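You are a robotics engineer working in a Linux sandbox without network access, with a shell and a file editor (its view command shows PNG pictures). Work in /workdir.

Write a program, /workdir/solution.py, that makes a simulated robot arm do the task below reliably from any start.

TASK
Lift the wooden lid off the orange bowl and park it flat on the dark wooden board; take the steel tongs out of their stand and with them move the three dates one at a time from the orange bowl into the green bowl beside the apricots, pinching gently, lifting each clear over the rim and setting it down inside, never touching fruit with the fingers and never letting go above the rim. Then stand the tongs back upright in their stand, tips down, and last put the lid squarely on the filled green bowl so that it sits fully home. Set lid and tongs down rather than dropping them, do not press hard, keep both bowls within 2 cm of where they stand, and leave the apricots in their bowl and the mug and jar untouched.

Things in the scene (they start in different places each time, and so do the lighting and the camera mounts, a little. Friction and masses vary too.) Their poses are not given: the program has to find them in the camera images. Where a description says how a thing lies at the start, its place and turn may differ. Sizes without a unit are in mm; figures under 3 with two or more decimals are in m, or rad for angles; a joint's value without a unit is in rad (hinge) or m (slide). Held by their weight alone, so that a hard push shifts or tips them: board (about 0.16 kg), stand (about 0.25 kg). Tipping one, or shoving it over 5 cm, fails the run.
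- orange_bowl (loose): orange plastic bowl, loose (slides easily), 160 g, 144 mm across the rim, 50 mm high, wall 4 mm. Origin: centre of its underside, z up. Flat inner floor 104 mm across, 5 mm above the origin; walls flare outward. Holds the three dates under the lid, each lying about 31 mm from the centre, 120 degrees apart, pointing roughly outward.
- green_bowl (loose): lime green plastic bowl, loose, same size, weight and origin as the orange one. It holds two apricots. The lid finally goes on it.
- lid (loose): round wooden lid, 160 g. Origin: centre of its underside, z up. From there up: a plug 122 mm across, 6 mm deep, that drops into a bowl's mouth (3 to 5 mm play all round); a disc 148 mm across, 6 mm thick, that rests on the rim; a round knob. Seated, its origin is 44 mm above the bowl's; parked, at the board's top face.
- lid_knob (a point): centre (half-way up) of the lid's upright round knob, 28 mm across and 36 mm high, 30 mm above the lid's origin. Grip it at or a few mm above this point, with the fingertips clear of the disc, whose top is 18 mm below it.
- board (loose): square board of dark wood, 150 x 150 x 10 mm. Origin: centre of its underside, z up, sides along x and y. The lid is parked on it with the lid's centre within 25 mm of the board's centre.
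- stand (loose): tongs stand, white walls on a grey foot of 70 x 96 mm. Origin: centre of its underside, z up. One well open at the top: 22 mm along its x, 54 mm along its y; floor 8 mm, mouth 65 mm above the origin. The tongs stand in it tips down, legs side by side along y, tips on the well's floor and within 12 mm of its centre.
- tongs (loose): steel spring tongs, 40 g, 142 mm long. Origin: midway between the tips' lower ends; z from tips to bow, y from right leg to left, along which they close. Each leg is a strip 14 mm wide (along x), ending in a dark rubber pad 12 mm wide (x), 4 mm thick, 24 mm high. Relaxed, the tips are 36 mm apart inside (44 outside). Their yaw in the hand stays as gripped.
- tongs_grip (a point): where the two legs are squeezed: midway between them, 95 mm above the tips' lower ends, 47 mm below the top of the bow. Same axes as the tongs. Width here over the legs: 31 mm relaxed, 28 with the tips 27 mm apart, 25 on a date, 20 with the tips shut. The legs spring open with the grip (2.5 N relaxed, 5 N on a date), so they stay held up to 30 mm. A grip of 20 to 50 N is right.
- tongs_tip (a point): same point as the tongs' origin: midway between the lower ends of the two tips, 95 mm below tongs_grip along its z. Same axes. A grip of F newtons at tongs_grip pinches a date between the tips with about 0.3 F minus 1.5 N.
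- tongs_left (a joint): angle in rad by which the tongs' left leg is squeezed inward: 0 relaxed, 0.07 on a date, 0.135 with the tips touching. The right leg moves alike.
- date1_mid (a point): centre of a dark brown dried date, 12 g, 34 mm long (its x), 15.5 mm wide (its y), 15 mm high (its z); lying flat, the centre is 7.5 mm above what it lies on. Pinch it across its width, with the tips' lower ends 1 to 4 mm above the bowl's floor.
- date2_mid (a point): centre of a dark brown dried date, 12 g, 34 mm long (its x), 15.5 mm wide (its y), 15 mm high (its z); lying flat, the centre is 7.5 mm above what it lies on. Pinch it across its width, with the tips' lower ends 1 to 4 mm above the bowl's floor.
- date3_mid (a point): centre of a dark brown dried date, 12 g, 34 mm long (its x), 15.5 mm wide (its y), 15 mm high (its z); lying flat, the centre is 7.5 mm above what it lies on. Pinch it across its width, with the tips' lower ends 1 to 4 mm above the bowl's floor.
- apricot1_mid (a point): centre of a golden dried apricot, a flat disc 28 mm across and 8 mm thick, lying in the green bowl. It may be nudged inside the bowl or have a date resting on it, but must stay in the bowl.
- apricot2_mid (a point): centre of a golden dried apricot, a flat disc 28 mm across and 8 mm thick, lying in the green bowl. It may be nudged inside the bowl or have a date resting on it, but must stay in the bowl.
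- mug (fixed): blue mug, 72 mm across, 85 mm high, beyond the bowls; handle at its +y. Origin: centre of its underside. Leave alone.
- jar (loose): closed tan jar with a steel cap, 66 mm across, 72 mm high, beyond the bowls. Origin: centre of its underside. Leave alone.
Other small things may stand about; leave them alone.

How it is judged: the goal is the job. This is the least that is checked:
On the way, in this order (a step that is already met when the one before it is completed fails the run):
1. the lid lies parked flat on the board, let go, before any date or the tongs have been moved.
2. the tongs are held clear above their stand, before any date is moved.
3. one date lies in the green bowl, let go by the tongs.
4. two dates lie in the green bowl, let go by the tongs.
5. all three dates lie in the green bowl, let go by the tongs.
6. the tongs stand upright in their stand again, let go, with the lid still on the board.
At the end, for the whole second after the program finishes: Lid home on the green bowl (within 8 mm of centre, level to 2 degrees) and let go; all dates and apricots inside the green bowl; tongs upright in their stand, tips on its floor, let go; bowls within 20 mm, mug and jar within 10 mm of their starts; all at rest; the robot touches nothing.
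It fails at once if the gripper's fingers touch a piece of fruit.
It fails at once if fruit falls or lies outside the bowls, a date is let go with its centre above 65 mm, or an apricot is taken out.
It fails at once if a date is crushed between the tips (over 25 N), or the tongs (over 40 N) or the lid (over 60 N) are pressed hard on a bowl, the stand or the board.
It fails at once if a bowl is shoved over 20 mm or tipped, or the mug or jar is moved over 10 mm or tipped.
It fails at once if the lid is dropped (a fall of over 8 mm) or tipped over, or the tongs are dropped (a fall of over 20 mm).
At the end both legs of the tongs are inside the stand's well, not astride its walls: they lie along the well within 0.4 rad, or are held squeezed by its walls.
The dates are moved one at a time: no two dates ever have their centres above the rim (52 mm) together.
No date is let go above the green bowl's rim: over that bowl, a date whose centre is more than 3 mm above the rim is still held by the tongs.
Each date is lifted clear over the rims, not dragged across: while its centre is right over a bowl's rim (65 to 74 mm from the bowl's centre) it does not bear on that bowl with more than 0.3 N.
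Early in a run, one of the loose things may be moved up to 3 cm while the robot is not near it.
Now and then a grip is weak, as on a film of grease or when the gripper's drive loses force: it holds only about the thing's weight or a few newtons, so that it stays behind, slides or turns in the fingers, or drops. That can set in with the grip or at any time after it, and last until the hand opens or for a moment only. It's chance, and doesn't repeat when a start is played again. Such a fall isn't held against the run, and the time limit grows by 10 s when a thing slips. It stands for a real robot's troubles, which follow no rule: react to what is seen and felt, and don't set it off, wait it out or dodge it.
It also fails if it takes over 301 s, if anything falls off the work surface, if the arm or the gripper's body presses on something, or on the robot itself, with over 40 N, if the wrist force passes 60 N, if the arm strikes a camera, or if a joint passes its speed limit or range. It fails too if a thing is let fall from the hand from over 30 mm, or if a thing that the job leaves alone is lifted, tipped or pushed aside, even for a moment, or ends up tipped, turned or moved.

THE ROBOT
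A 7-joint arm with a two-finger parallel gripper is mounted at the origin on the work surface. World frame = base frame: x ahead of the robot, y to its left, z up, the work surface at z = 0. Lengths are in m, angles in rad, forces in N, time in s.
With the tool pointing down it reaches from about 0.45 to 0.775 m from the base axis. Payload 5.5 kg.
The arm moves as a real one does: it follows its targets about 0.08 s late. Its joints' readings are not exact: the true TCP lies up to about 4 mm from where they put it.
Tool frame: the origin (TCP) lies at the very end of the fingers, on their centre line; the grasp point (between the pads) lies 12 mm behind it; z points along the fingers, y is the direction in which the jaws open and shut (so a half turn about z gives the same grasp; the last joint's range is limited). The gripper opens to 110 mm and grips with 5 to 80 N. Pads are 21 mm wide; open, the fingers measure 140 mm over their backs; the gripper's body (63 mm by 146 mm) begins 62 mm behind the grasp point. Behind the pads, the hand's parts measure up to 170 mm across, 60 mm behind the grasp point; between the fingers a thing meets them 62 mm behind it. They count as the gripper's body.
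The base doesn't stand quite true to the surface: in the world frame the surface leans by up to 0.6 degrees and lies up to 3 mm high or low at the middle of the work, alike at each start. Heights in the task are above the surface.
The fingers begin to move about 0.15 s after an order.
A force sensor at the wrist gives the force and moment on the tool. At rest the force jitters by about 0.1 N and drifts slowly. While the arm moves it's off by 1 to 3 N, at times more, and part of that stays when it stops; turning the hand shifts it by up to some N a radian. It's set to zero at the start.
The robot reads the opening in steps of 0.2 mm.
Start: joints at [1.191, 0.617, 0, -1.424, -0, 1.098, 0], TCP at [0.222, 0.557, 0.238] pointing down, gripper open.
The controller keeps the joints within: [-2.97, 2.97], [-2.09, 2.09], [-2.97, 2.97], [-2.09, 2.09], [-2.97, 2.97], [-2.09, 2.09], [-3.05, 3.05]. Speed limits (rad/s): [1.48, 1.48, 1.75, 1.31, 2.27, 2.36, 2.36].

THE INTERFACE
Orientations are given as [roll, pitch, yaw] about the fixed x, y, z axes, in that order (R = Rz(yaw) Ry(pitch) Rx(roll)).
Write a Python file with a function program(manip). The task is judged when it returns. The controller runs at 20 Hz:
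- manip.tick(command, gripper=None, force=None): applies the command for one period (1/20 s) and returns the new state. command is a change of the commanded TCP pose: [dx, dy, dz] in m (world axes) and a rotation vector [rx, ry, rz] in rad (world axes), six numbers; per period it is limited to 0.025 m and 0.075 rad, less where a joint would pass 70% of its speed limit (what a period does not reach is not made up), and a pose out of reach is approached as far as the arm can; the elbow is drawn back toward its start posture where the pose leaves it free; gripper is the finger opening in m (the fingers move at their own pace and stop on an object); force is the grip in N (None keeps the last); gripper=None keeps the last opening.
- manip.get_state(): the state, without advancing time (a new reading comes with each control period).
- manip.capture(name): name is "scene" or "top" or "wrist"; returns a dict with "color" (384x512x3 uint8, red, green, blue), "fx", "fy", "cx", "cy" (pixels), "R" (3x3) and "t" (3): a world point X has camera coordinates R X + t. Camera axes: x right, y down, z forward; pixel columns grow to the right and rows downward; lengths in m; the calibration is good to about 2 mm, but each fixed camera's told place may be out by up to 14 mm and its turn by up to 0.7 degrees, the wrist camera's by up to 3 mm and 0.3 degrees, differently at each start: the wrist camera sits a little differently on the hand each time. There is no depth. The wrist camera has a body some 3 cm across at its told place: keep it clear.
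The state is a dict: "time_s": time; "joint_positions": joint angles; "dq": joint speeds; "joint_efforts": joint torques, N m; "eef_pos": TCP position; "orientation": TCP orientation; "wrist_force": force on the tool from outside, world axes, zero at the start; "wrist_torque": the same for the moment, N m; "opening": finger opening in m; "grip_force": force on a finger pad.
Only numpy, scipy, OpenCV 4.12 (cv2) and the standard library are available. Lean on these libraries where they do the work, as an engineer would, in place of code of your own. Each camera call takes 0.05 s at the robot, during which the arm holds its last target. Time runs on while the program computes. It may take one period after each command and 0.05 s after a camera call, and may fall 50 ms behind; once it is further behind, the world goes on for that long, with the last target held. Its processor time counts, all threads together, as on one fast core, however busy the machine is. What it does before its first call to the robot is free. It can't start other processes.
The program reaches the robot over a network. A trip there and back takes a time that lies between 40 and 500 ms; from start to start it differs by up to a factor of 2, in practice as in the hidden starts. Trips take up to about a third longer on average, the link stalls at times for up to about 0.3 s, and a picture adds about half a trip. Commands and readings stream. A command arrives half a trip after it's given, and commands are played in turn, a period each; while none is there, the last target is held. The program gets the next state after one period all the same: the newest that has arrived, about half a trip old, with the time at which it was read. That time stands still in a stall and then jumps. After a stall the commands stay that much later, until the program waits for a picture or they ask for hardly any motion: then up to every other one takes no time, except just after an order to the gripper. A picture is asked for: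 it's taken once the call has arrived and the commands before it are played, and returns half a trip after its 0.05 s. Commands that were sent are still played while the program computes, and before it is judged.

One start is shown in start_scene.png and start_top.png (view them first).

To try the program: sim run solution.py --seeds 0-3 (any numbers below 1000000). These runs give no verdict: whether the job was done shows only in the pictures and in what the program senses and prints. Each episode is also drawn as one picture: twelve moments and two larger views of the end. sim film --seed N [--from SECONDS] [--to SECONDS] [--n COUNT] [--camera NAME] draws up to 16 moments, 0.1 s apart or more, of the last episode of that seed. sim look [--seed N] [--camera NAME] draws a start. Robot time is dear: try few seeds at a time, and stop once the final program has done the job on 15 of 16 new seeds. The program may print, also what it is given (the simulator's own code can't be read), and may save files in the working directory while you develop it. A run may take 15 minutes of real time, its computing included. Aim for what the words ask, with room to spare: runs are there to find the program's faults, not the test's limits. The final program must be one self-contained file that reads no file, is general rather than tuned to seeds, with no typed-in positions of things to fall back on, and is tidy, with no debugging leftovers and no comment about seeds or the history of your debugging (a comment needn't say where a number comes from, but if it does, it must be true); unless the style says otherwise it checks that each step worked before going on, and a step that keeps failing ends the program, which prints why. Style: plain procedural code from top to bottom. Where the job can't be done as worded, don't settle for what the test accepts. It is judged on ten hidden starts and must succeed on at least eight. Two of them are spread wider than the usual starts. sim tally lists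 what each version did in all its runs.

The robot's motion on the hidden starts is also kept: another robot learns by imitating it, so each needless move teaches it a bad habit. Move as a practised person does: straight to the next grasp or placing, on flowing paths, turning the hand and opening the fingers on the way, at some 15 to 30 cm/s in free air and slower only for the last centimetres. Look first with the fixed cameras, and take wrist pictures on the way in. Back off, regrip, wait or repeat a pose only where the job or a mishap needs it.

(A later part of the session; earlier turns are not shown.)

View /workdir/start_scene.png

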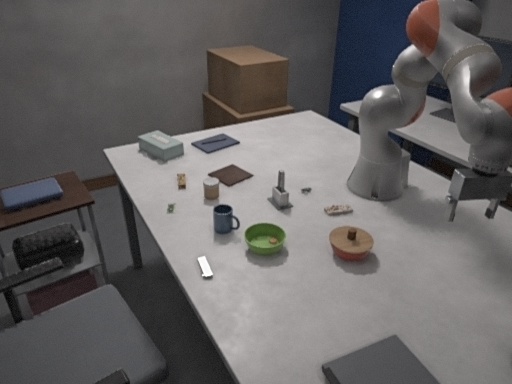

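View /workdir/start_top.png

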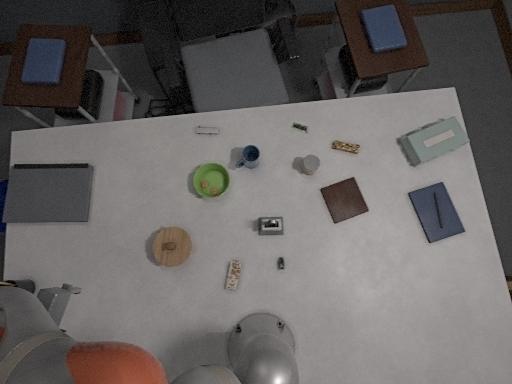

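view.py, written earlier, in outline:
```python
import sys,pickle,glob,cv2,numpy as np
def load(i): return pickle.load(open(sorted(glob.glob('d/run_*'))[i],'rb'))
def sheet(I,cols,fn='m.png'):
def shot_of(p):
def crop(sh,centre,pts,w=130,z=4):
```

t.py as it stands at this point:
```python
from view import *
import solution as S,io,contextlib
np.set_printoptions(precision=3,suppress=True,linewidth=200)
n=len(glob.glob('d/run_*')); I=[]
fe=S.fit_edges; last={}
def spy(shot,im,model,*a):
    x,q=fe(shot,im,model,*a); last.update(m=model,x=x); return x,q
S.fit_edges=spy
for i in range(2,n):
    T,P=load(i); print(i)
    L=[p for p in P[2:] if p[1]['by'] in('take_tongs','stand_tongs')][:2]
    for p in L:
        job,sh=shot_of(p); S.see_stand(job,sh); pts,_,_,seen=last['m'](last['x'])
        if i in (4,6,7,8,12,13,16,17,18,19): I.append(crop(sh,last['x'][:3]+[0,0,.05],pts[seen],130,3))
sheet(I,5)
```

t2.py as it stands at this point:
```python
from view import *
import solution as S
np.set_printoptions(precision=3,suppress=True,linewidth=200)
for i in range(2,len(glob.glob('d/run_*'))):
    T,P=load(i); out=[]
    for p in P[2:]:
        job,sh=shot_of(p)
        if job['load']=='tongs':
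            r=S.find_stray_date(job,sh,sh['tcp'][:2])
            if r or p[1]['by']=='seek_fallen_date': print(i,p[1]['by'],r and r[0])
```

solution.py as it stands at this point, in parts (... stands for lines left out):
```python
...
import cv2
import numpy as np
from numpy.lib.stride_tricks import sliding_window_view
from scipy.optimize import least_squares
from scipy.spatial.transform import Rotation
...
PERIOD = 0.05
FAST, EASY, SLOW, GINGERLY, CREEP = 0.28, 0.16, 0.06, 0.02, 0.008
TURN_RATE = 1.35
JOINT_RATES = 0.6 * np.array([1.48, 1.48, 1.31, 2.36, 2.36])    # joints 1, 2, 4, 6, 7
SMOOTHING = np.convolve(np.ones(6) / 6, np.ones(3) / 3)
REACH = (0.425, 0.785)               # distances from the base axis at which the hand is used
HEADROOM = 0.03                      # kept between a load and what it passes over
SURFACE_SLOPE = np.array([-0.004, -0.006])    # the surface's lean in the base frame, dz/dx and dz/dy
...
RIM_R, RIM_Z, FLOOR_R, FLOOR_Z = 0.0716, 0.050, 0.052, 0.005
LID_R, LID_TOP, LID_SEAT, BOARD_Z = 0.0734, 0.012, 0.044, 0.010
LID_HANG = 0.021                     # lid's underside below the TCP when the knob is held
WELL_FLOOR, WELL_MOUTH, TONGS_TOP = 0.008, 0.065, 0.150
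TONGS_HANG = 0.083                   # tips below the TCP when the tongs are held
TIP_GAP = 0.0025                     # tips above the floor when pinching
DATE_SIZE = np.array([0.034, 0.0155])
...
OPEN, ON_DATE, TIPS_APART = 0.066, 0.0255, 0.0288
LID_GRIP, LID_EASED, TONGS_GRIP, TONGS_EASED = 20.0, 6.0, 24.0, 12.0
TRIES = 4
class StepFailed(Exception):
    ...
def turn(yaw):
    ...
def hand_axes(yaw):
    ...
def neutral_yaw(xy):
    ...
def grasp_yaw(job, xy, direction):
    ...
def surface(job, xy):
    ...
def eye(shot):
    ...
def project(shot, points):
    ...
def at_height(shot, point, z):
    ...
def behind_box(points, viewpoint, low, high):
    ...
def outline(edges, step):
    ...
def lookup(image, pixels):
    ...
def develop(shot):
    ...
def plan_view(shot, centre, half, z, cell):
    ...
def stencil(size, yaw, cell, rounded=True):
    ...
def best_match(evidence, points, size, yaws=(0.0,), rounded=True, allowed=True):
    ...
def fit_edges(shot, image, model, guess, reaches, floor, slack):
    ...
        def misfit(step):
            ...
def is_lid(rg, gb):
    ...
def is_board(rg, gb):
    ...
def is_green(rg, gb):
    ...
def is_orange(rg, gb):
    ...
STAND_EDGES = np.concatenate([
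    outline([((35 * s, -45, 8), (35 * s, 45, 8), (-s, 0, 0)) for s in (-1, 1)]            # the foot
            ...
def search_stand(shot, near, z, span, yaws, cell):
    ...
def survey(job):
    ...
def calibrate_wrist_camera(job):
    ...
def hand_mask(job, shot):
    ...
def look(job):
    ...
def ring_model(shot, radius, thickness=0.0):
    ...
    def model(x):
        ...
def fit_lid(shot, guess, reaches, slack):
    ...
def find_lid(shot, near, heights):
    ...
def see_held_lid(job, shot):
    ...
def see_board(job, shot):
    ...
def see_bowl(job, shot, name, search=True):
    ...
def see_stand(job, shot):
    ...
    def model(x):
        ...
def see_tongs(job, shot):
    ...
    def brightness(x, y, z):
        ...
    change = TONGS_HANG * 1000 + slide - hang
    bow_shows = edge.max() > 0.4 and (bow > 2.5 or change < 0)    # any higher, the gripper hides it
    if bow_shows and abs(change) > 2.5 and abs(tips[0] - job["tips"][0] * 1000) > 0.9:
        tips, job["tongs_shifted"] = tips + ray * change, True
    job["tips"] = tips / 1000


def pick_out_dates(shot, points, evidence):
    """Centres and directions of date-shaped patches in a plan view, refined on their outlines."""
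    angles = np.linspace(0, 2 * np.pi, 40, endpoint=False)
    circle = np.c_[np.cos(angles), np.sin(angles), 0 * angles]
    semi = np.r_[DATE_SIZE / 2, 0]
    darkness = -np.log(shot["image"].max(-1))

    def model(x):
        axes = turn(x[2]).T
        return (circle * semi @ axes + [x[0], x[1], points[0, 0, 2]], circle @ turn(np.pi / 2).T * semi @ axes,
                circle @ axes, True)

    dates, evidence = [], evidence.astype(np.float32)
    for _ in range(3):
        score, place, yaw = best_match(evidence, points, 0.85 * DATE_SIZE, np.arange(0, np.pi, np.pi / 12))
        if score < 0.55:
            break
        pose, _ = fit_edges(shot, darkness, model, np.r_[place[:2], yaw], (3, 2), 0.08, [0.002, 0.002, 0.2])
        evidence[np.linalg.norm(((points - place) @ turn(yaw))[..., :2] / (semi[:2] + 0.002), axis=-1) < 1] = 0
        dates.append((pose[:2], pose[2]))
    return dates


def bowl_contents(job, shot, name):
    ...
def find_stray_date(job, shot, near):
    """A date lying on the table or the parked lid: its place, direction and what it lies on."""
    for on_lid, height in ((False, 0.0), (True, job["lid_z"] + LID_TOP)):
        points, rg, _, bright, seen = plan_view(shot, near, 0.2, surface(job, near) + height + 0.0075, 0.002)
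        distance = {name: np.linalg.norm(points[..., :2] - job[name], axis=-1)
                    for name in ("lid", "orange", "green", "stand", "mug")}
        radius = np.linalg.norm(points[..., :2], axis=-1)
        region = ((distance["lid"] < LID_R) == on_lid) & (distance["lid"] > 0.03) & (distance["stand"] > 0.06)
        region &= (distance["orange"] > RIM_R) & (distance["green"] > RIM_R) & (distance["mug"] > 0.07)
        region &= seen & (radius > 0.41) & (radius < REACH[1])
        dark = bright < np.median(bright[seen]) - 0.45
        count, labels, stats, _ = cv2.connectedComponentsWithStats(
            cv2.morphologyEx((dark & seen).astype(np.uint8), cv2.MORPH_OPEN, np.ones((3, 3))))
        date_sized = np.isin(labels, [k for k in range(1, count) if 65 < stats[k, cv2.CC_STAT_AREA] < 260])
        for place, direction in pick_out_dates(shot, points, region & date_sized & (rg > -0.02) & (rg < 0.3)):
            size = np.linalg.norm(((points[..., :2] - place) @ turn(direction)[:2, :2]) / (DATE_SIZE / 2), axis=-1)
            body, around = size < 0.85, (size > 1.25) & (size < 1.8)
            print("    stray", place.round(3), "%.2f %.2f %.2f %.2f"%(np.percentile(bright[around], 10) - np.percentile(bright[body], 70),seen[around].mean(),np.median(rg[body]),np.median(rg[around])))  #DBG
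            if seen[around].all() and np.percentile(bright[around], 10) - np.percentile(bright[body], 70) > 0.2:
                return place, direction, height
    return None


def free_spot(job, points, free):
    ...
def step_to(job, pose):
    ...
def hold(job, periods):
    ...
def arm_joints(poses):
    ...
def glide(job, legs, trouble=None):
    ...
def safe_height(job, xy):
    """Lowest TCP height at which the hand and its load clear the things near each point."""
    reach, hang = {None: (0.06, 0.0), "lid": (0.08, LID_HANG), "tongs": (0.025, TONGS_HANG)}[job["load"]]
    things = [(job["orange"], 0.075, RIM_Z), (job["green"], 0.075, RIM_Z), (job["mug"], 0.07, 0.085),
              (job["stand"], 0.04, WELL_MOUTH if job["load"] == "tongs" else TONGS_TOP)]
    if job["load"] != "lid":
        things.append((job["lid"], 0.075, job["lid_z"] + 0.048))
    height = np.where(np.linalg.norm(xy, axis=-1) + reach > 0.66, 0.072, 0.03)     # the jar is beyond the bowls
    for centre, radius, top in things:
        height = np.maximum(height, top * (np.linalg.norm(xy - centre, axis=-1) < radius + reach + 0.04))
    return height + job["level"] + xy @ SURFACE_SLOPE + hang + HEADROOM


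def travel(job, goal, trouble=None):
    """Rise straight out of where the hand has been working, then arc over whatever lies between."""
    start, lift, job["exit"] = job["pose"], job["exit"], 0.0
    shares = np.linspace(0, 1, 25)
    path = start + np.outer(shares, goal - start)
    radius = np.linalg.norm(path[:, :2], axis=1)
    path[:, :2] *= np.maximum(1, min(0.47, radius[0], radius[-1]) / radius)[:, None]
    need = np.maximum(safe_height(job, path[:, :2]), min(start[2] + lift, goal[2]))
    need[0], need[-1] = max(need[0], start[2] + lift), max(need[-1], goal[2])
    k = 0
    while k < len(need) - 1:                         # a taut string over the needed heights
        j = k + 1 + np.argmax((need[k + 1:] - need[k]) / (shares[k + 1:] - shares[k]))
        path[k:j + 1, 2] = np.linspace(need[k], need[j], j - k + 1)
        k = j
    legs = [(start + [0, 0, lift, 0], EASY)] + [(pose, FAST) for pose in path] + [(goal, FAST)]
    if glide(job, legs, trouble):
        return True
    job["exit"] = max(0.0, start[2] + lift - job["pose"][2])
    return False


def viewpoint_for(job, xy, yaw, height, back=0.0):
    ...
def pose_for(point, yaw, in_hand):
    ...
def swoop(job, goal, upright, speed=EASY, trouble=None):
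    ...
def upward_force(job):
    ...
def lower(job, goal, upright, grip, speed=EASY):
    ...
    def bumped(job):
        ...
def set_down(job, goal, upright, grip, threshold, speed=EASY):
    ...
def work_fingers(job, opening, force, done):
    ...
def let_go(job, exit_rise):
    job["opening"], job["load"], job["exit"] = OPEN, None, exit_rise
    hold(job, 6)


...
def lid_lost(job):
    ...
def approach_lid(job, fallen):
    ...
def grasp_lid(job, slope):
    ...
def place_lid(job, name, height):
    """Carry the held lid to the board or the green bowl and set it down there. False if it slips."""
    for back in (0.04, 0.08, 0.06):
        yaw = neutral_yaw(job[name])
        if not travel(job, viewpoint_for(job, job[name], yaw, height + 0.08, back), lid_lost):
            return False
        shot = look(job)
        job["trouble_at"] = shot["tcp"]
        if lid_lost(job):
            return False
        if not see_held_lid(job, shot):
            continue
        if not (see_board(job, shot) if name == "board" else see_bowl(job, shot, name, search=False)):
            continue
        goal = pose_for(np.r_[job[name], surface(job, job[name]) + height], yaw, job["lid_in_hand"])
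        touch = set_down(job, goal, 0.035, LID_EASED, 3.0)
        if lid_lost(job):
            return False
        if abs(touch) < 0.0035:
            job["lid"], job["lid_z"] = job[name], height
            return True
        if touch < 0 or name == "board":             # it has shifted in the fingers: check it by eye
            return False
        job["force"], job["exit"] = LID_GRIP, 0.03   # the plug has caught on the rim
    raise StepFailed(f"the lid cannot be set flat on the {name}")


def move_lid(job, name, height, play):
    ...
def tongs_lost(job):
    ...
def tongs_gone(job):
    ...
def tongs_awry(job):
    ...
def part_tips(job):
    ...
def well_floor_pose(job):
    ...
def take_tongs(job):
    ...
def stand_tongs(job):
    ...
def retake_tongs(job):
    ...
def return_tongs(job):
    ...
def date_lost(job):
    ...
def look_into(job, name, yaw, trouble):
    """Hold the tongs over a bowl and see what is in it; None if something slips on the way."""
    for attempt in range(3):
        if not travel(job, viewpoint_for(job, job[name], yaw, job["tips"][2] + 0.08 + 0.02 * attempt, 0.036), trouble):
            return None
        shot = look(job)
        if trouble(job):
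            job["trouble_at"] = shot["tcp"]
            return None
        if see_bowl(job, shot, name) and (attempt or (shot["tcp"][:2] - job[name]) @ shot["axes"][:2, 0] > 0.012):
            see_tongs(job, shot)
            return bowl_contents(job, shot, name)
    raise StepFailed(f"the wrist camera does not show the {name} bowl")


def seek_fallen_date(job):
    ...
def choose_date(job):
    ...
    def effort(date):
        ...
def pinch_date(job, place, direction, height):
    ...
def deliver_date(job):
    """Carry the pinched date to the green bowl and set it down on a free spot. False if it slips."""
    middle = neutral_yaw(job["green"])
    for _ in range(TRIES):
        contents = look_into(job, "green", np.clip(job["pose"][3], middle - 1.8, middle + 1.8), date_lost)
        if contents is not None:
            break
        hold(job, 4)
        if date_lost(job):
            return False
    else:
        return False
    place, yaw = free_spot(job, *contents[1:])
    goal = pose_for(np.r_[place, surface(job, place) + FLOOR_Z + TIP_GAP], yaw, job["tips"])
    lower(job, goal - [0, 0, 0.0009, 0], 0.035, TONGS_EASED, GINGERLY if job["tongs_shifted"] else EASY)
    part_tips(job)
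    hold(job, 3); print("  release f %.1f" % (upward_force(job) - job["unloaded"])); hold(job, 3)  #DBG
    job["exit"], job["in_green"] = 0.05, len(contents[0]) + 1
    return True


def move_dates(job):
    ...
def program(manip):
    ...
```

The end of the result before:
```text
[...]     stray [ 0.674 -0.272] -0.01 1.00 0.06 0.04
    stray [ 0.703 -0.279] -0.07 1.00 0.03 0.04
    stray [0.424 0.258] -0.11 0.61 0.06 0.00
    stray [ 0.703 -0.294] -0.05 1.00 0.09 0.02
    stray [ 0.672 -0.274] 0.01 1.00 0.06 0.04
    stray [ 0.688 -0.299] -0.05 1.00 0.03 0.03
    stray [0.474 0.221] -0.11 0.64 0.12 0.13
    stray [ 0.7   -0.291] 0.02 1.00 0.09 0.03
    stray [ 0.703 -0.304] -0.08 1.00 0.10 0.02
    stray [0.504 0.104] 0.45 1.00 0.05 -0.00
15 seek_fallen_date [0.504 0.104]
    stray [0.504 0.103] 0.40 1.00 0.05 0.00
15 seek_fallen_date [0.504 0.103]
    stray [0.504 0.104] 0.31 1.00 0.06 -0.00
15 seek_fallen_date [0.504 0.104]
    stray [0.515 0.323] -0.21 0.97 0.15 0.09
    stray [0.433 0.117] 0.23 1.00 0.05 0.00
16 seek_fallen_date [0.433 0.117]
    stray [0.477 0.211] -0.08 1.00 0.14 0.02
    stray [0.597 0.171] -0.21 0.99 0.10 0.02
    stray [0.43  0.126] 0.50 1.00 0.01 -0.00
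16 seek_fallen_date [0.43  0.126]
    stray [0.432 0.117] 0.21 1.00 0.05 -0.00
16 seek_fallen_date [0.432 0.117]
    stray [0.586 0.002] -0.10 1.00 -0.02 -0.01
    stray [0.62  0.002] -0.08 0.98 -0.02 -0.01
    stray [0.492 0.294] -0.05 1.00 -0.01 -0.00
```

```bash
cd /workdir; cat > t.py <<'E'
from view import *
import solution as S,io,contextlib
np.set_printoptions(precision=1,suppress=True,linewidth=200)
T,P=load(16); I=[]
for p in P:
    if p[1]['by']=='seek_fallen_date':
        job,sh=shot_of(p); z=S.surface(job,[.43,.12])+.0075; I.append(crop(sh,np.array([.43,.12,z]),[[.432,.117,z],[.43,.126,z]],100,5)); print(S.project(sh,[.43,.12,z]),sh['tcp']*1e3)
sheet(I,3)
# bowl rim seen off-centre versus centred
for i in (5,6,7,8,9,10,11,13,14):
  T,P=load(i); job=P[-1][1]['job']
  for p in P[4:-2]:
    j,sh=shot_of(p)
    for n in('orange','green'):
        c=np.r_[job[n],S.surface(job,job[n])+.05]; uv=S.project(sh,c)
        if 30<uv[0]<480 and 20<uv[1]<300 and np.hypot(*(uv-[258,200]))>110:
            r,g,b=cv2.split(sh['image']); x,q=S.fit_edges(sh,g-b if n=='green' else r-g,S.ring_model(sh,S.RIM_R),c,(12,4,2),6,[.02,.02,.0001])
            print(i,n,uv,'shift px',S.project(sh,x)-uv,round(q,2))
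E
python3 t.py
```

View /workdir/m.png

```text
[263.6 148.6] [404.4 131.7 217.1]
[422.5 199.7] [454.4 318.7 216.2]
[329.1 162.3] [417.  207.4 217.1]
14 green [397.3 243.4] shift px [-2.1  0.7] 1.0
```

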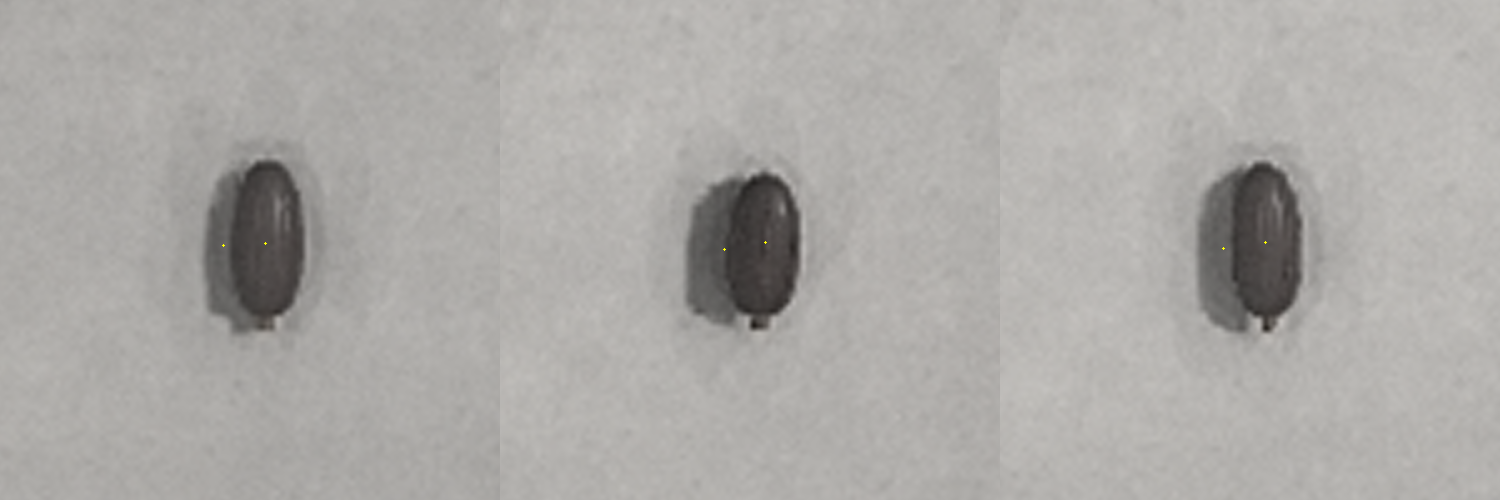

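```bash
cd /workdir; python3 - <<'E'
s=open('solution.py').read()
def cut(a,b,new):
    global s
    i=s.index(a); j=s.index(b,i) if b else len(s); s=s[:i]+new+s[j:]
def rep(a,b):
    global s
    assert s.count(a)==1,a; s=s.replace(a,b)
cut("        dark = bright < np.median","    return None\n\n\ndef free_spot",'''        darkness = np.clip((np.median(bright[seen]) - bright - 0.3) / 0.4, 0, 1)
        darkness[cv2.morphologyEx((darkness > 0.5).astype(np.uint8), cv2.MORPH_OPEN, np.ones((17, 17))) > 0] = 0
        for place, direction in pick_out_dates(shot, points, darkness * (region & (rg > -0.02) & (rg < 0.3)), 10):
            size = np.linalg.norm(((points[..., :2] - place) @ turn(direction)[:2, :2]) / (DATE_SIZE / 2), axis=-1)
            body, around = size < 0.85, (size > 1.25) & (size < 1.8)
            stands_alone = np.percentile(bright[around], 10) - np.percentile(bright[body], 70) > 0.11
            if stands_alone and seen[around].all() and (np.median(rg[around]) > 0.07) == on_lid:
                return place, direction, height
''')
rep("def pick_out_dates(shot, points, evidence):","def pick_out_dates(shot, points, evidence, limit=3):")
rep('''    for _ in range(3):
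        score, place, yaw = best_match(evidence''','''    for _ in range(limit):
        score, place, yaw = best_match(evidence''')
rep("radius + reach + 0.04))","radius + reach + 0.025))")
rep("np.linspace(0, 1, 25)","np.linspace(0, 1, 40)")
rep("touch = set_down(job, goal, 0.035, LID_EASED, 3.0)",'touch = set_down(job, goal, max(0.035, job["pose"][2] - goal[2] - 0.05), LID_EASED, 3.0)')
rep('''    hold(job, 3); print("  release f %.1f" % (upward_force(job) - job["unloaded"])); hold(job, 3)  #DBG\n''','''    hold(job, 6)\n''')
open('solution.py','w').write(s)
E
python3 t2.py; grep -v '#DBG' solution.py
```

```text
12 seek_fallen_date [0.427 0.11 ]
12 seek_fallen_date [0.426 0.11 ]
12 seek_fallen_date [0.426 0.108]
12 seek_fallen_date [0.425 0.117]
12 seek_fallen_date [0.424 0.109]
12 seek_fallen_date [0.424 0.118]
12 seek_fallen_date [0.424 0.109]
15 seek_fallen_date [0.504 0.104]
15 seek_fallen_date [0.504 0.103]
15 seek_fallen_date [0.504 0.104]
16 seek_fallen_date [0.433 0.117]
16 seek_fallen_date [0.43  0.126]
16 seek_fallen_date [0.432 0.117]
"""Park the lid, move three dates with the tongs, stand the tongs back, lid the green bowl.

The top camera gives the layout; a wrist picture on the way in to each grasp or placing gives
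the fine position. The hand always points down, so a pose is [x, y, z, yaw]. Units: m, rad, N.
"""
import cv2
import numpy as np
from numpy.lib.stride_tricks import sliding_window_view
from scipy.optimize import least_squares
from scipy.spatial.transform import Rotation

cv2.setNumThreads(1)

# Motion
PERIOD = 0.05
FAST, EASY, SLOW, GINGERLY, CREEP = 0.28, 0.16, 0.06, 0.02, 0.008
TURN_RATE = 1.35
JOINT_RATES = 0.6 * np.array([1.48, 1.48, 1.31, 2.36, 2.36])    # joints 1, 2, 4, 6, 7
SMOOTHING = np.convolve(np.ones(6) / 6, np.ones(3) / 3)
REACH = (0.425, 0.785)               # distances from the base axis at which the hand is used
HEADROOM = 0.03                      # kept between a load and what it passes over
SURFACE_SLOPE = np.array([-0.004, -0.006])    # the surface's lean in the base frame, dz/dx and dz/dy

# Things; heights are above the surface
RIM_R, RIM_Z, FLOOR_R, FLOOR_Z = 0.0716, 0.050, 0.052, 0.005
LID_R, LID_TOP, LID_SEAT, BOARD_Z = 0.0734, 0.012, 0.044, 0.010
LID_HANG = 0.021                     # lid's underside below the TCP when the knob is held
WELL_FLOOR, WELL_MOUTH, TONGS_TOP = 0.008, 0.065, 0.150
TONGS_HANG = 0.083                   # tips below the TCP when the tongs are held
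TIP_GAP = 0.0025                     # tips above the floor when pinching
DATE_SIZE = np.array([0.034, 0.0155])

# Fingers
OPEN, ON_DATE, TIPS_APART = 0.066, 0.0255, 0.0288
LID_GRIP, LID_EASED, TONGS_GRIP, TONGS_EASED = 20.0, 6.0, 24.0, 12.0
TRIES = 4


class StepFailed(Exception):
    pass


# ---------------------------------------------------------------- geometry

def turn(yaw):
    c, s = np.cos(yaw), np.sin(yaw)
    return np.array([[c, -s, 0], [s, c, 0], [0, 0, 1]])


def hand_axes(yaw):
    return turn(yaw) * [1, -1, -1]


def neutral_yaw(xy):
    """Yaw with the last joint at zero, the wrist camera on the far side of the hand."""
    return np.arctan2(xy[1], xy[0]) - np.pi


def grasp_yaw(job, xy, direction):
    """Of the yaws that lay the hand's x along a direction, the handiest."""
    yaws = direction + np.pi * np.arange(-4, 3)
    twist = np.abs(yaws - neutral_yaw(xy))
    return yaws[np.argmin(np.abs(yaws - job["pose"][3]) + 0.6 * twist + 9 * (twist > 2.6))]


def surface(job, xy):
    return job["level"] + SURFACE_SLOPE @ np.asarray(xy)[:2]


def eye(shot):
    return -shot["R"].T @ shot["t"]


def project(shot, points):
    q = np.asarray(points) @ shot["R"].T + shot["t"]
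    return q[..., :2] / q[..., 2:] * [shot["fx"], shot["fy"]] + [shot["cx"], shot["cy"]]


def at_height(shot, point, z):
    """Where the line of sight through a point meets the level z."""
    ray = point - eye(shot)
    return eye(shot) + ray * (z - eye(shot)[2]) / ray[..., 2:]


def behind_box(points, viewpoint, low, high):
    ray = viewpoint - points
    t0, t1 = (low - points) / ray, (high - points) / ray
    return np.maximum(np.minimum(t0, t1).max(-1), 0) < np.maximum(t0, t1).min(-1)


def outline(edges, step):
    """Points, tangents and side vectors along straight edges (start, end, side) given in mm."""
    rows = []
    for start, end, side in edges:
        span = np.subtract(end, start)
        n = max(2, int(np.linalg.norm(span) / step))
        rows += [((start + span * (k + 0.5) / n) / 1000, span / np.linalg.norm(span), side) for k in range(n)]
    return np.array(rows).transpose(1, 0, 2)


# ---------------------------------------------------------------- image tools

def lookup(image, pixels):
    pixels = pixels.astype(np.float32)
    return cv2.remap(image, pixels[..., 0], pixels[..., 1], cv2.INTER_LINEAR, borderMode=cv2.BORDER_REPLICATE)


def develop(shot):
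    """Add a white-balanced image and its log brightness to a picture."""
    image = shot["color"].astype(np.float32) + 2
    some = image[::6, ::6].reshape(-1, 3)
    grey = some[(some.max(1) < 1.22 * some.min(1)) & (some.min(1) > 60)]
    if len(grey) > 50:
        image /= np.median(grey / grey.mean(1, keepdims=True), axis=0)
    bright = np.log(cv2.transform(image, np.full((1, 3), 1 / 3)) + 20)
    return dict(shot, R=np.array(shot["R"]), t=np.array(shot["t"]), image=image, bright=bright)


def plan_view(shot, centre, half, z, cell):
    """Resample a picture on a level grid: world points, log red/green, log green/blue,
    log brightness and whether each cell is in view."""
    counts = np.round(np.broadcast_to(half, 2) / cell).astype(int)
    x, y = np.meshgrid(*[c + cell * np.arange(-n, n + 1) for c, n in zip(centre, counts)], indexing="ij")
    points = np.dstack([x, y, np.full_like(x, z)])
    pixels = project(shot, points)
    logs = np.log(lookup(shot["image"], pixels))
    seen = (pixels >= 0).all(-1) & (pixels <= [511, 383]).all(-1)
    if "hand" in shot:
        seen &= lookup(shot["hand"], pixels) == 0
    return points, logs[..., 0] - logs[..., 1], logs[..., 1] - logs[..., 2], lookup(shot["bright"], pixels), seen


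def stencil(size, yaw, cell, rounded=True):
    """Soft-edged mask of an ellipse or a rectangle on a plan view's grid."""
    half = np.broadcast_to(size, 2) / 2 / cell
    n = int(np.hypot(*half) if not rounded else half.max()) + 1
    local = np.abs(np.dstack(np.mgrid[-n:n + 1, -n:n + 1]) @ turn(yaw)[:2, :2])
    depth = (1 - np.linalg.norm(local / half, axis=-1)) * half.min() if rounded else (half - local).min(-1)
    mask = np.clip(depth + 0.5, 0, 1).astype(np.float32)
    return mask / mask.sum()


def best_match(evidence, points, size, yaws=(0.0,), rounded=True, allowed=True):
    """Place a shape where it covers the most evidence: its mean evidence, centre and yaw."""
    cell = points[1, 0, 0] - points[0, 0, 0]
    scores = np.array([cv2.filter2D(evidence.astype(np.float32), -1, stencil(size, yaw, cell, rounded),
                                    borderType=cv2.BORDER_CONSTANT) * allowed for yaw in yaws])
    k, i, j = np.unravel_index(scores.argmax(), scores.shape)
    return scores[k, i, j], points[i, j], yaws[k]


def fit_edges(shot, image, model, guess, reaches, floor, slack):
    """Fit model parameters to image edges. model(x) gives points, tangents, the side to which the
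    image falls off, and visibility; slack is each parameter's freedom about the guess.
    Returns the parameters and the share of the visible outline that lies on an edge."""
    x, slack = np.array(guess, float), np.array(slack, float)
    for reach in reaches:
        points, tangents, sides, seen = model(x)
        pixels = project(shot, points)
        along = project(shot, points + 1e-3 * tangents) - pixels
        normals = along[:, ::-1] * [1, -1] / np.linalg.norm(along, axis=1, keepdims=True)
        normals *= np.sign(((project(shot, points + 1e-3 * sides) - pixels) * normals).sum(1))[:, None]
        steps = np.arange(-reach - 1, reach + 1.1, 0.5)
        profile = lookup(image, pixels[:, None] + steps[:, None] * normals[:, None])
        fall, steps = profile[:, :-4] - profile[:, 4:], steps[2:-2]
        k = np.clip((fall * (1 - 0.3 * (steps / reach) ** 2)).argmax(1), 1, len(steps) - 2)
        before, peak, after = (fall[np.arange(len(k)), k + d] for d in (-1, 0, 1))
        shift = steps[k] + 0.5 * np.clip(0.5 * (before - after) / np.minimum(before - 2 * peak + after, -1e-6), -1, 1)
        seen = seen & (pixels > 3).all(1) & (pixels < [508, 380]).all(1)
        if "hand" in shot:
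            seen &= lookup(shot["hand"], pixels[None])[0] == 0
        used = seen & (peak > floor)
        if used.sum() < 10:
            return x, 0.0
        found, weights = pixels + shift[:, None] * normals, np.minimum(peak[used] / (5 * floor), 1)

        def misfit(step):
            gaps = ((project(shot, model(x + step * slack)[0]) - found) * normals).sum(1)
            return np.r_[weights * gaps[used], (x - guess) / slack + step]

        fit = least_squares(misfit, 0 * x, loss="soft_l1" if reach > 4 else "cauchy",
                            f_scale=max(0.5, reach / 5), max_nfev=6)
        x = x + fit.x * slack
    return x, np.sum(np.abs(fit.fun[:len(weights)] / weights) < 1.2) / seen.sum()


# ---------------------------------------------------------------- finding things

def is_lid(rg, gb):
    return (rg > 0.07) & (rg < 0.55) & (gb > 0.72 * rg)


def is_board(rg, gb):
    return (rg > 0.05) & (rg < 0.6) & (gb < 0.72 * rg)


def is_green(rg, gb):
    return (rg < -0.05) & (gb > 0.2)


def is_orange(rg, gb):
    return (rg > 0.35) & (gb < 0.5 * rg)


STAND_EDGES = np.concatenate([
    outline([((35 * s, -45, 8), (35 * s, 45, 8), (-s, 0, 0)) for s in (-1, 1)]            # the foot
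            + [((-32, 48 * s, 8), (32, 48 * s, 8), (0, -s, 0)) for s in (-1, 1)], 3),
    outline([((11 * s, -26, 65), (11 * s, 26, 65), (-s, 0, 0)) for s in (-1, 1)]          # the well's mouth
            + [((-10, 27 * s, 65), (10, 27 * s, 65), (0, -s, 0)) for s in (-1, 1)], 1.7)], axis=1)


def search_stand(shot, near, z, span, yaws, cell):
    """Match the dark foot and the well's mouth to the brightness gradients: score, place, yaw."""
    margin = int(0.062 / cell) + 1
    points, _, sides = STAND_EDGES
    heights, layer = np.unique(points[:, 2].round(4), return_inverse=True)
    slopes = []
    for height in heights:
        grid, _, _, bright, seen = plan_view(shot, near, span + margin * cell, z + height, cell)
        slope = np.array(np.gradient(cv2.GaussianBlur(bright, (0, 0), 0.8)))
        slopes.append(seen * slope / (np.hypot(*slope) + 0.04))
    n = len(grid) - 2 * margin
    windows = sliding_window_view(np.array(slopes), (n, n), axis=(2, 3))
    scores = []
    for yaw in yaws:
        i, j = (np.round(points @ turn(yaw).T / cell).astype(int) + margin).T[:2]
        scores.append(-np.tensordot((sides @ turn(yaw).T)[:, :2], windows[layer, :, i, j], 2) / len(points))
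    k, i, j = np.unravel_index(np.argmax(scores), np.shape(scores))
    return scores[k][i, j], grid[i + margin, j + margin, :2], yaws[k]


def survey(job):
    """Rough places of everything from the top camera."""
    shot = develop(job["manip"].capture("top"))
    cell, z = 0.005, 0.03
    points, rg, gb, bright, _ = plan_view(shot, (0.53, 0), (0.41, 0.75), z, cell)
    radius = np.linalg.norm(points[..., :2], axis=-1)
    in_reach = (radius > 0.40) & (radius < 0.81) & (points[..., 0] > 0.2) & (np.abs(points[..., 1]) < 0.66)
    for name, colour, height in (("lid", is_lid, LID_SEAT + LID_TOP), ("green", is_green, RIM_Z), ("board", is_board, BOARD_Z)):
        score, place, _ = best_match(colour(rg, gb), points, 0.158, allowed=in_reach)
        if score < 0.4:
            raise StepFailed(f"the top camera does not show the {name}")
        job[name] = at_height(shot, place, height)[:2]
    job["orange"] = job["lid"].copy()
    _, place, _ = best_match((rg < -0.08) & (gb < -0.08), points, 0.08, allowed=np.abs(points[..., 1]) < 0.5)
    job["mug"] = at_height(shot, place, 0.05)[:2]

    # The stand is a grey patch full of sharp contrasts.
    coloured = cv2.dilate((cv2.GaussianBlur(np.hypot(rg, gb), (0, 0), 1.6) > 0.1).astype(np.uint8), np.ones((7, 7)))
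    detail = np.minimum(np.abs(bright - cv2.medianBlur(bright, 5)), 0.15) * (coloured == 0)
    candidates = []
    for _ in range(4):
        _, place, _ = best_match(detail, points, 0.1, allowed=in_reach)
        candidates.append(search_stand(shot, place[:2], 0, 0.027, np.arange(-1.57, 1.57, 0.13), 0.003))
        in_reach &= np.linalg.norm(points - place, axis=-1) > 0.08
    score, job["stand"], job["stand_yaw"] = max(candidates, key=lambda found: found[0])
    if score < 0.3:
        raise StepFailed("the top camera does not show the stand")


def calibrate_wrist_camera(job):
    """Find the wrist camera's true place on the hand from the outline of the finger pads."""
    shot, state = develop(job["manip"].capture("wrist")), job["manip"].get_state()
    axes, tcp = Rotation.from_euler("xyz", state["orientation"]).as_matrix(), state["eef_pos"]
    y = 500 * state["opening"]
    points, tangents, sides = outline([edge for s in (-1, 1) for edge in (
        ((-9.5, s * y, 0), (9.5, s * y, 0), (0, -s, 0)), ((10.5, s * y, -2), (10.5, s * y, -22), (1, 0, 0)),
        ((-10.5, s * (y + 0.5), 0), (-10.5, s * (y + 12), 0), (-1, 0, 0)))], 1) @ axes.T
    shift, share = fit_edges(shot, -shot["bright"], lambda x: (tcp + points + x, tangents, sides, True),
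                             np.zeros(3), (10, 4, 2), 0.08, [0.004] * 3)
    job["mount_R"] = shot["R"] @ axes
    job["mount_error"] = shot["R"] @ shift * (share > 0.5)
    job["mount_t"] = shot["t"] + shot["R"] @ tcp + job["mount_error"]


def hand_mask(job, shot):
    """Pixels covered by the gripper and what it holds."""
    y = job["state"]["opening"] / 2
    solids = [[(x, s * side, z) for x in (-0.013, 0.013) for side in (y - 0.002, y + 0.018) for z in (0.002, -0.075)]
              for s in (-1, 1)]
    solids.append([(x, side, -0.072) for x in (-0.035, 0.035) for side in (-0.09, 0.09)])
    if job["load"] == "tongs":
        tip = job["tips"]
        solids.append([(x + tip[0] * k, side + tip[1] * k, tip[2] * k) for x in (-0.010, 0.010)
                       for side in (-0.021, 0.021) for k in (-0.7, 1.02)])
    mask = np.zeros((384, 512), np.uint8)
    for solid in solids:
        corners = project(shot, shot["tcp"] + np.array(solid) @ shot["axes"].T)
        cv2.fillConvexPoly(mask, cv2.convexHull(corners.round().astype(np.int32)), 255)
    return mask


def look(job):
    """A wrist picture, with the hand's pose at that moment."""
    hold(job, 1)
    shot = develop(job["manip"].capture("wrist"))
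    state = job["state"] = job["manip"].get_state()
    shot["t"] = shot["t"] + job["mount_error"]
    shot["axes"] = shot["R"].T @ job["mount_R"]
    shot["tcp"] = shot["R"].T @ (job["mount_t"] - shot["t"])
    shot["hand"] = hand_mask(job, shot)
    if np.abs(state["dq"]).max() < 0.01 and np.linalg.norm(state["eef_pos"] - job["pose"][:3]) > 0.002:
        job["pose"][:3] = state["eef_pos"]        # the arm stopped short of its target
    return shot


def ring_model(shot, radius, thickness=0.0):
    """Outline of a disc; parameters: the centre of its top, and optionally that face's slope."""
    angles = np.linspace(0, 2 * np.pi, 120, endpoint=False)
    outward = np.c_[np.cos(angles), np.sin(angles), 0 * angles]
    tangents, viewpoint = outward @ turn(np.pi / 2).T, eye(shot)

    def model(x):
        slope = x[3:] if len(x) > 3 else np.zeros(2)
        normal = np.r_[-slope, 1] / np.sqrt(1 + slope @ slope)
< truncated lines 329-623 >
...n False


def viewpoint_for(job, xy, yaw, height, back=0.0):
    """Pose above a place, set back along the hand's x so that a load does not hide it."""
    xy = xy + back * turn(yaw)[:2, 0]
    xy = xy * np.clip(np.linalg.norm(xy), *REACH) / np.linalg.norm(xy)
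    return np.r_[xy, max(surface(job, xy) + height, safe_height(job, xy)), yaw]


def pose_for(point, yaw, in_hand):
    """Pose that puts a point fixed in the hand at a point in the world."""
    return np.r_[point - hand_axes(yaw) @ in_hand, yaw]


def swoop(job, goal, upright, speed=EASY, trouble=None):
    """Come in slanting and turning, then straight down for the last `upright`, slowing at the end."""
    above, near = (goal + [0, 0, min(rise, job["pose"][2] - goal[2]), 0] for rise in (upright, 0.008))
    return glide(job, [(above, EASY), (near, speed), (goal, min(speed, SLOW))], trouble)


def upward_force(job):
    return job["state"]["wrist_force"][2]


def lower(job, goal, upright, grip, speed=EASY):
    """Bring a load down to the goal, easing the grip near the end so that the load gives way
    instead of pressing hard. Returns False if it met something on the way."""
    job["unloaded"] = upward_force(job)

    def bumped(job):
        above = job["pose"][2] - goal[2]
        if above < 0.03:
            job["force"] = grip
        return upward_force(job) - job["unloaded"] > (2.5 if speed < SLOW and above < upright - 0.005 else 5.5)

    for _ in range(TRIES):
        if swoop(job, goal, upright, speed, bumped):
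            return True
        hold(job, 8)                                 # a jolt passes, a contact stays
        if upward_force(job) - job["unloaded"] > 1.5:
            return False
    raise StepFailed("the wrist force is too unsteady to set anything down")


def set_down(job, goal, upright, grip, threshold, speed=EASY):
    """Lower a load until it bears on something. Returns how far above the goal it touched."""
    if lower(job, goal + [0, 0, 0.0008, 0], upright, grip, speed):
        while upward_force(job) - job["unloaded"] < threshold and job["pose"][2] > goal[2] - 0.015:
            step_to(job, job["pose"] - [0, 0, CREEP * PERIOD, 0])
        job["trouble_at"] = np.array(job["state"]["eef_pos"])
    return job["trouble_at"][2] - goal[2]


def work_fingers(job, opening, force, done):
    """Give the fingers an order and wait until their opening passes a test and stops changing."""
    job["opening"], job["force"] = opening, force
    for _ in range(30):
        before = job["state"]
        hold(job, 1)
        now = job["state"]
        if now["time_s"] > before["time_s"] and done(now) and abs(now["opening"] - before["opening"]) < 0.0005:
            break
    return job["state"]["opening"]


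def let_go(job, exit_rise):
    job["opening"], job["load"], job["exit"] = OPEN, None, exit_rise
    hold(job, 6)


# ---------------------------------------------------------------- the lid

def lid_lost(job):
    return job["state"]["opening"] < 0.02


def approach_lid(job, fallen):
    """Go above the lid and measure it. Returns the slope of its top."""
    job["opening"] = OPEN
    for height in (0.17, 0.24) if fallen else (0.105, 0.17, 0.24):
        travel(job, viewpoint_for(job, job["lid"], neutral_yaw(job["lid"]), job["lid_z"] + height))
        rests = np.array([0.0, LID_SEAT / 2, LID_SEAT] if fallen else [job["lid_z"]])
        lid = find_lid(look(job), job["lid"], surface(job, job["lid"]) + rests + LID_TOP)
        if lid is not None:
            break
    else:
        raise StepFailed("the wrist camera does not show the lid")
    if not job["levelled"]:                          # the lid on its bowl gives the surface's height
        job["level"], job["levelled"] = lid[2] - LID_TOP - LID_SEAT - SURFACE_SLOPE @ lid[:2], True
        for name in ("orange", "green", "board", "stand", "mug"):     # and the top camera's error
            job[name] = job[name] + lid[:2] - job["lid"]
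    job["lid"], job["lid_z"] = lid[:2], lid[2] - LID_TOP - surface(job, lid)
    return lid[3:]


def grasp_lid(job, slope):
    height = surface(job, job["lid"]) + job["lid_z"] + LID_HANG + 0.035 * np.linalg.norm(slope)
    swoop(job, np.r_[job["lid"] - 0.02 * slope, height, job["pose"][3]], 0.045)
    width = work_fingers(job, 0.0, LID_GRIP, lambda state: state["opening"] < 0.04)
    job["load"], job["lid_in_hand"], job["exit"] = "lid", np.array([0, 0, LID_HANG]), 0.035
    job["trouble_at"] = job["pose"][:3]
    return 0.023 < width < 0.035


def place_lid(job, name, height):
    """Carry the held lid to the board or the green bowl and set it down there. False if it slips."""
    for back in (0.04, 0.08, 0.06):
        yaw = neutral_yaw(job[name])
        if not travel(job, viewpoint_for(job, job[name], yaw, height + 0.08, back), lid_lost):
            return False
        shot = look(job)
        job["trouble_at"] = shot["tcp"]
        if lid_lost(job):
            return False
        if not see_held_lid(job, shot):
            continue
        if not (see_board(job, shot) if name == "board" else see_bowl(job, shot, name, search=False)):
            continue
        goal = pose_for(np.r_[job[name], surface(job, job[name]) + height], yaw, job["lid_in_hand"])
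        touch = set_down(job, goal, max(0.035, job["pose"][2] - goal[2] - 0.05), LID_EASED, 3.0)
        if lid_lost(job):
            return False
        if abs(touch) < 0.0035:
            job["lid"], job["lid_z"] = job[name], height
            return True
        if touch < 0 or name == "board":             # it has shifted in the fingers: check it by eye
            return False
        job["force"], job["exit"] = LID_GRIP, 0.03   # the plug has caught on the rim
    raise StepFailed(f"the lid cannot be set flat on the {name}")


def move_lid(job, name, height, play):
    for attempt in range(TRIES):
        slope = approach_lid(job, fallen=attempt > 0)
        if (np.linalg.norm(job["lid"] - job[name]) < play and abs(job["lid_z"] - height) < 0.002
                and np.linalg.norm(slope) < 0.025):
            return
        placed = grasp_lid(job, slope) and place_lid(job, name, height)
        let_go(job, 0.04)
        if placed:
            return
        print("the lid slipped")
        job["lid"], job["lid_z"] = job["trouble_at"][:2], LID_SEAT
    raise StepFailed("the lid keeps slipping")


# ---------------------------------------------------------------- the tongs

def tongs_lost(job):
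    return job["state"]["grip_force"] < 0.3 or job["state"]["opening"] < 0.015


def tongs_gone(job):
    """True if the tongs have left the fingers, and not just eased in them for a moment."""
    for _ in range(8):
        if not tongs_lost(job):
            return False
        hold(job, 1)
    return True


def tongs_awry(job):
    """True if the tongs have moved too far in the fingers to pinch well."""
    return np.abs(job["tips"][:2]).max() > 0.01 or not -0.006 < job["tips"][2] - TONGS_HANG < 0.01


def part_tips(job):
    """Ease the fingers open until the tips stand apart; less so if the tongs have slid down."""
    leverage = np.clip(1 - (job["tips"][2] - TONGS_HANG) / 0.041, 0.3, 1)
    job["opening"], job["force"] = ON_DATE + (TIPS_APART - ON_DATE) * leverage, TONGS_GRIP


def well_floor_pose(job):
    floor = np.r_[job["stand"], surface(job, job["stand"]) + WELL_FLOOR]
    return pose_for(floor, grasp_yaw(job, floor, job["stand_yaw"]), job["tips"])


def take_tongs(job):
    job["opening"] = OPEN
    for height in (0.19, 0.24):
        travel(job, viewpoint_for(job, job["stand"], grasp_yaw(job, job["stand"], job["stand_yaw"]), height))
        if see_stand(job, look(job)):
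            break
    else:
        raise StepFailed("the wrist camera does not show the stand")
    job["tips"], job["tongs_shifted"] = np.array([0, 0, TONGS_HANG]), False
    swoop(job, well_floor_pose(job), 0.08)
    work_fingers(job, TIPS_APART, TONGS_GRIP, lambda state: state["opening"] < 0.03)
    if tongs_gone(job):
        raise StepFailed("the tongs are not in their stand")
    job["load"], job["exit"] = "tongs", 0.09


def stand_tongs(job):
    """Put the held tongs in their stand and let go. False if they slip on the way."""
    for _ in range(TRIES):
        yaw = grasp_yaw(job, job["stand"], job["stand_yaw"])
        if not travel(job, viewpoint_for(job, job["stand"], yaw, job["tips"][2] + 0.1, 0.025), tongs_lost):
            if tongs_gone(job):
                return False
            continue
        shot = look(job)
        see_tongs(job, shot)
        see_stand(job, shot)
        touch = set_down(job, well_floor_pose(job), 0.085, TONGS_EASED, 1.5, GINGERLY if job["tongs_shifted"] else EASY)
        if touch < 0.025:
            let_go(job, 0.07)
            return True
        job["exit"], job["tongs_shifted"] = 0.03, True           # the tips have met the well's mouth
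    raise StepFailed("the tongs will not go into their stand")


def retake_tongs(job):
    print("the tongs slipped out of the fingers")
    let_go(job, 0.03)
    take_tongs(job)


def return_tongs(job):
    for _ in range(TRIES):
        if stand_tongs(job):
            return
        retake_tongs(job)
    raise StepFailed("the tongs keep slipping")


# ---------------------------------------------------------------- the dates

def date_lost(job):
    return abs(job["state"]["opening"] - ON_DATE) > 0.0025 or job["state"]["grip_force"] < 6


def look_into(job, name, yaw, trouble):
    """Hold the tongs over a bowl and see what is in it; None if something slips on the way."""
    for attempt in range(3):
        if not travel(job, viewpoint_for(job, job[name], yaw, job["tips"][2] + 0.08 + 0.02 * attempt, 0.036), trouble):
            return None
        shot = look(job)
        if trouble(job):
            job["trouble_at"] = shot["tcp"]
            return None
        if see_bowl(job, shot, name) and (attempt or (shot["tcp"][:2] - job[name]) @ shot["axes"][:2, 0] > 0.012):
            see_tongs(job, shot)
            return bowl_contents(job, shot, name)
    raise StepFailed(f"the wrist camera does not show the {name} bowl")


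def seek_fallen_date(job):
    near = job["fell_at"]
    if not travel(job, viewpoint_for(job, near, job["pose"][3], job["tips"][2] + 0.14, 0.06), tongs_lost):
        return None
    shot = look(job)
    see_tongs(job, shot)
    job["fell_at"] = None
    return find_stray_date(job, shot, near)


def choose_date(job):
    """The next date to move: its place, direction and the height of what it lies on; or None."""
    def effort(date):
        return abs(grasp_yaw(job, *date) - job["pose"][3])

    if job["fell_at"] is not None and np.linalg.norm(job["fell_at"] - job["orange"]) > FLOOR_R:
        stray = seek_fallen_date(job)
        if stray or tongs_lost(job):
            return stray
    yaw = grasp_yaw(job, *min(job["dates"], key=effort)) if job["dates"] else neutral_yaw(job["orange"])
    contents = look_into(job, "orange", yaw, tongs_lost)
    if contents is None or tongs_awry(job):
        return None
    job["dates"] = sorted(contents[0], key=effort)
    if job["dates"]:
        return *job["dates"].pop(0), FLOOR_Z
    job["emptied"] = True
    return seek_fallen_date(job) if job["fell_at"] is not None else None


def pinch_date(job, place, direction, height):
    floor = np.r_[place, surface(job, place) + height]
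    goal = pose_for(floor + [0, 0, TIP_GAP], grasp_yaw(job, place, direction), job["tips"])
    if job["tongs_shifted"] or height != FLOOR_Z:    # the height is in doubt: feel for the floor
        touch = set_down(job, goal - [0, 0, TIP_GAP, 0], 0.035, TONGS_GRIP, 1.5, GINGERLY)
        job["tongs_shifted"] = abs(touch) > 0.004
        if job["tongs_shifted"]:                     # not the floor: they gave way by the overrun
            job["tips"][2] -= job["trouble_at"][2] - job["pose"][2]
        else:
            job["tips"][2] = job["pose"][2] - floor[2]
        glide(job, [(job["pose"] + [0, 0, TIP_GAP, 0], SLOW)])
    else:
        swoop(job, goal, 0.035)
    job["exit"], job["trouble_at"] = 0.05, floor
    work_fingers(job, 0.0, TONGS_GRIP, lambda state: state["grip_force"] > 0.7 * TONGS_GRIP)
    return not date_lost(job)


def deliver_date(job):
    """Carry the pinched date to the green bowl and set it down on a free spot. False if it slips."""
    middle = neutral_yaw(job["green"])
    for _ in range(TRIES):
        contents = look_into(job, "green", np.clip(job["pose"][3], middle - 1.8, middle + 1.8), date_lost)
        if contents is not None:
            break
        hold(job, 4)
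        if date_lost(job):
            return False
    else:
        return False
    place, yaw = free_spot(job, *contents[1:])
    goal = pose_for(np.r_[place, surface(job, place) + FLOOR_Z + TIP_GAP], yaw, job["tips"])
    lower(job, goal - [0, 0, 0.0009, 0], 0.035, TONGS_EASED, GINGERLY if job["tongs_shifted"] else EASY)
    part_tips(job)
    hold(job, 6)
    job["exit"], job["in_green"] = 0.05, len(contents[0]) + 1
    return True


def move_dates(job):
    delivered = misses = 0
    for _ in range(3 + 2 * TRIES):
        job["emptied"] = False
        date = choose_date(job)
        if date and pinch_date(job, *date) and deliver_date(job):
            delivered, misses = delivered + 1, 0
            if job["in_green"] >= 3 and not job["dates"]:
                return
        elif date:
            print("a date slipped out of the tongs")
            job["fell_at"], misses = job["trouble_at"][:2], misses + 1
            part_tips(job)
            hold(job, 8)
        elif job["emptied"] and not tongs_lost(job):                 # none left to fetch: count them
            contents = look_into(job, "green", job["pose"][3], tongs_lost)
            if delivered >= 3 or (contents and len(contents[0]) == 3):
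                return
            if contents:
                raise StepFailed("a date is missing and cannot be found")

        if tongs_gone(job):
            retake_tongs(job)
        elif misses >= 2 or tongs_awry(job):
            print("taking a fresh grip on the tongs")
            return_tongs(job)
            take_tongs(job)
            misses = 0
    raise StepFailed("not all three dates could be brought into the green bowl")


def program(manip):
    state = manip.get_state()
    job = {"manip": manip, "state": state, "pose": np.r_[state["eef_pos"], state["orientation"][2]],
           "opening": None, "force": None, "load": None, "exit": 0.0,
           "level": 0.0, "levelled": False, "lid_z": LID_SEAT,
           "dates": [], "fell_at": None}
    try:
        calibrate_wrist_camera(job)
        survey(job)
        move_lid(job, "board", BOARD_Z, play=0.015)
        take_tongs(job)
        move_dates(job)
        return_tongs(job)
        move_lid(job, "green", LID_SEAT, play=0.005)
        glide(job, [(job["pose"] + [0, 0, 0.08, 0], EASY)])
        print("done")
    except StepFailed as reason:
        print("stopped:", reason)
```

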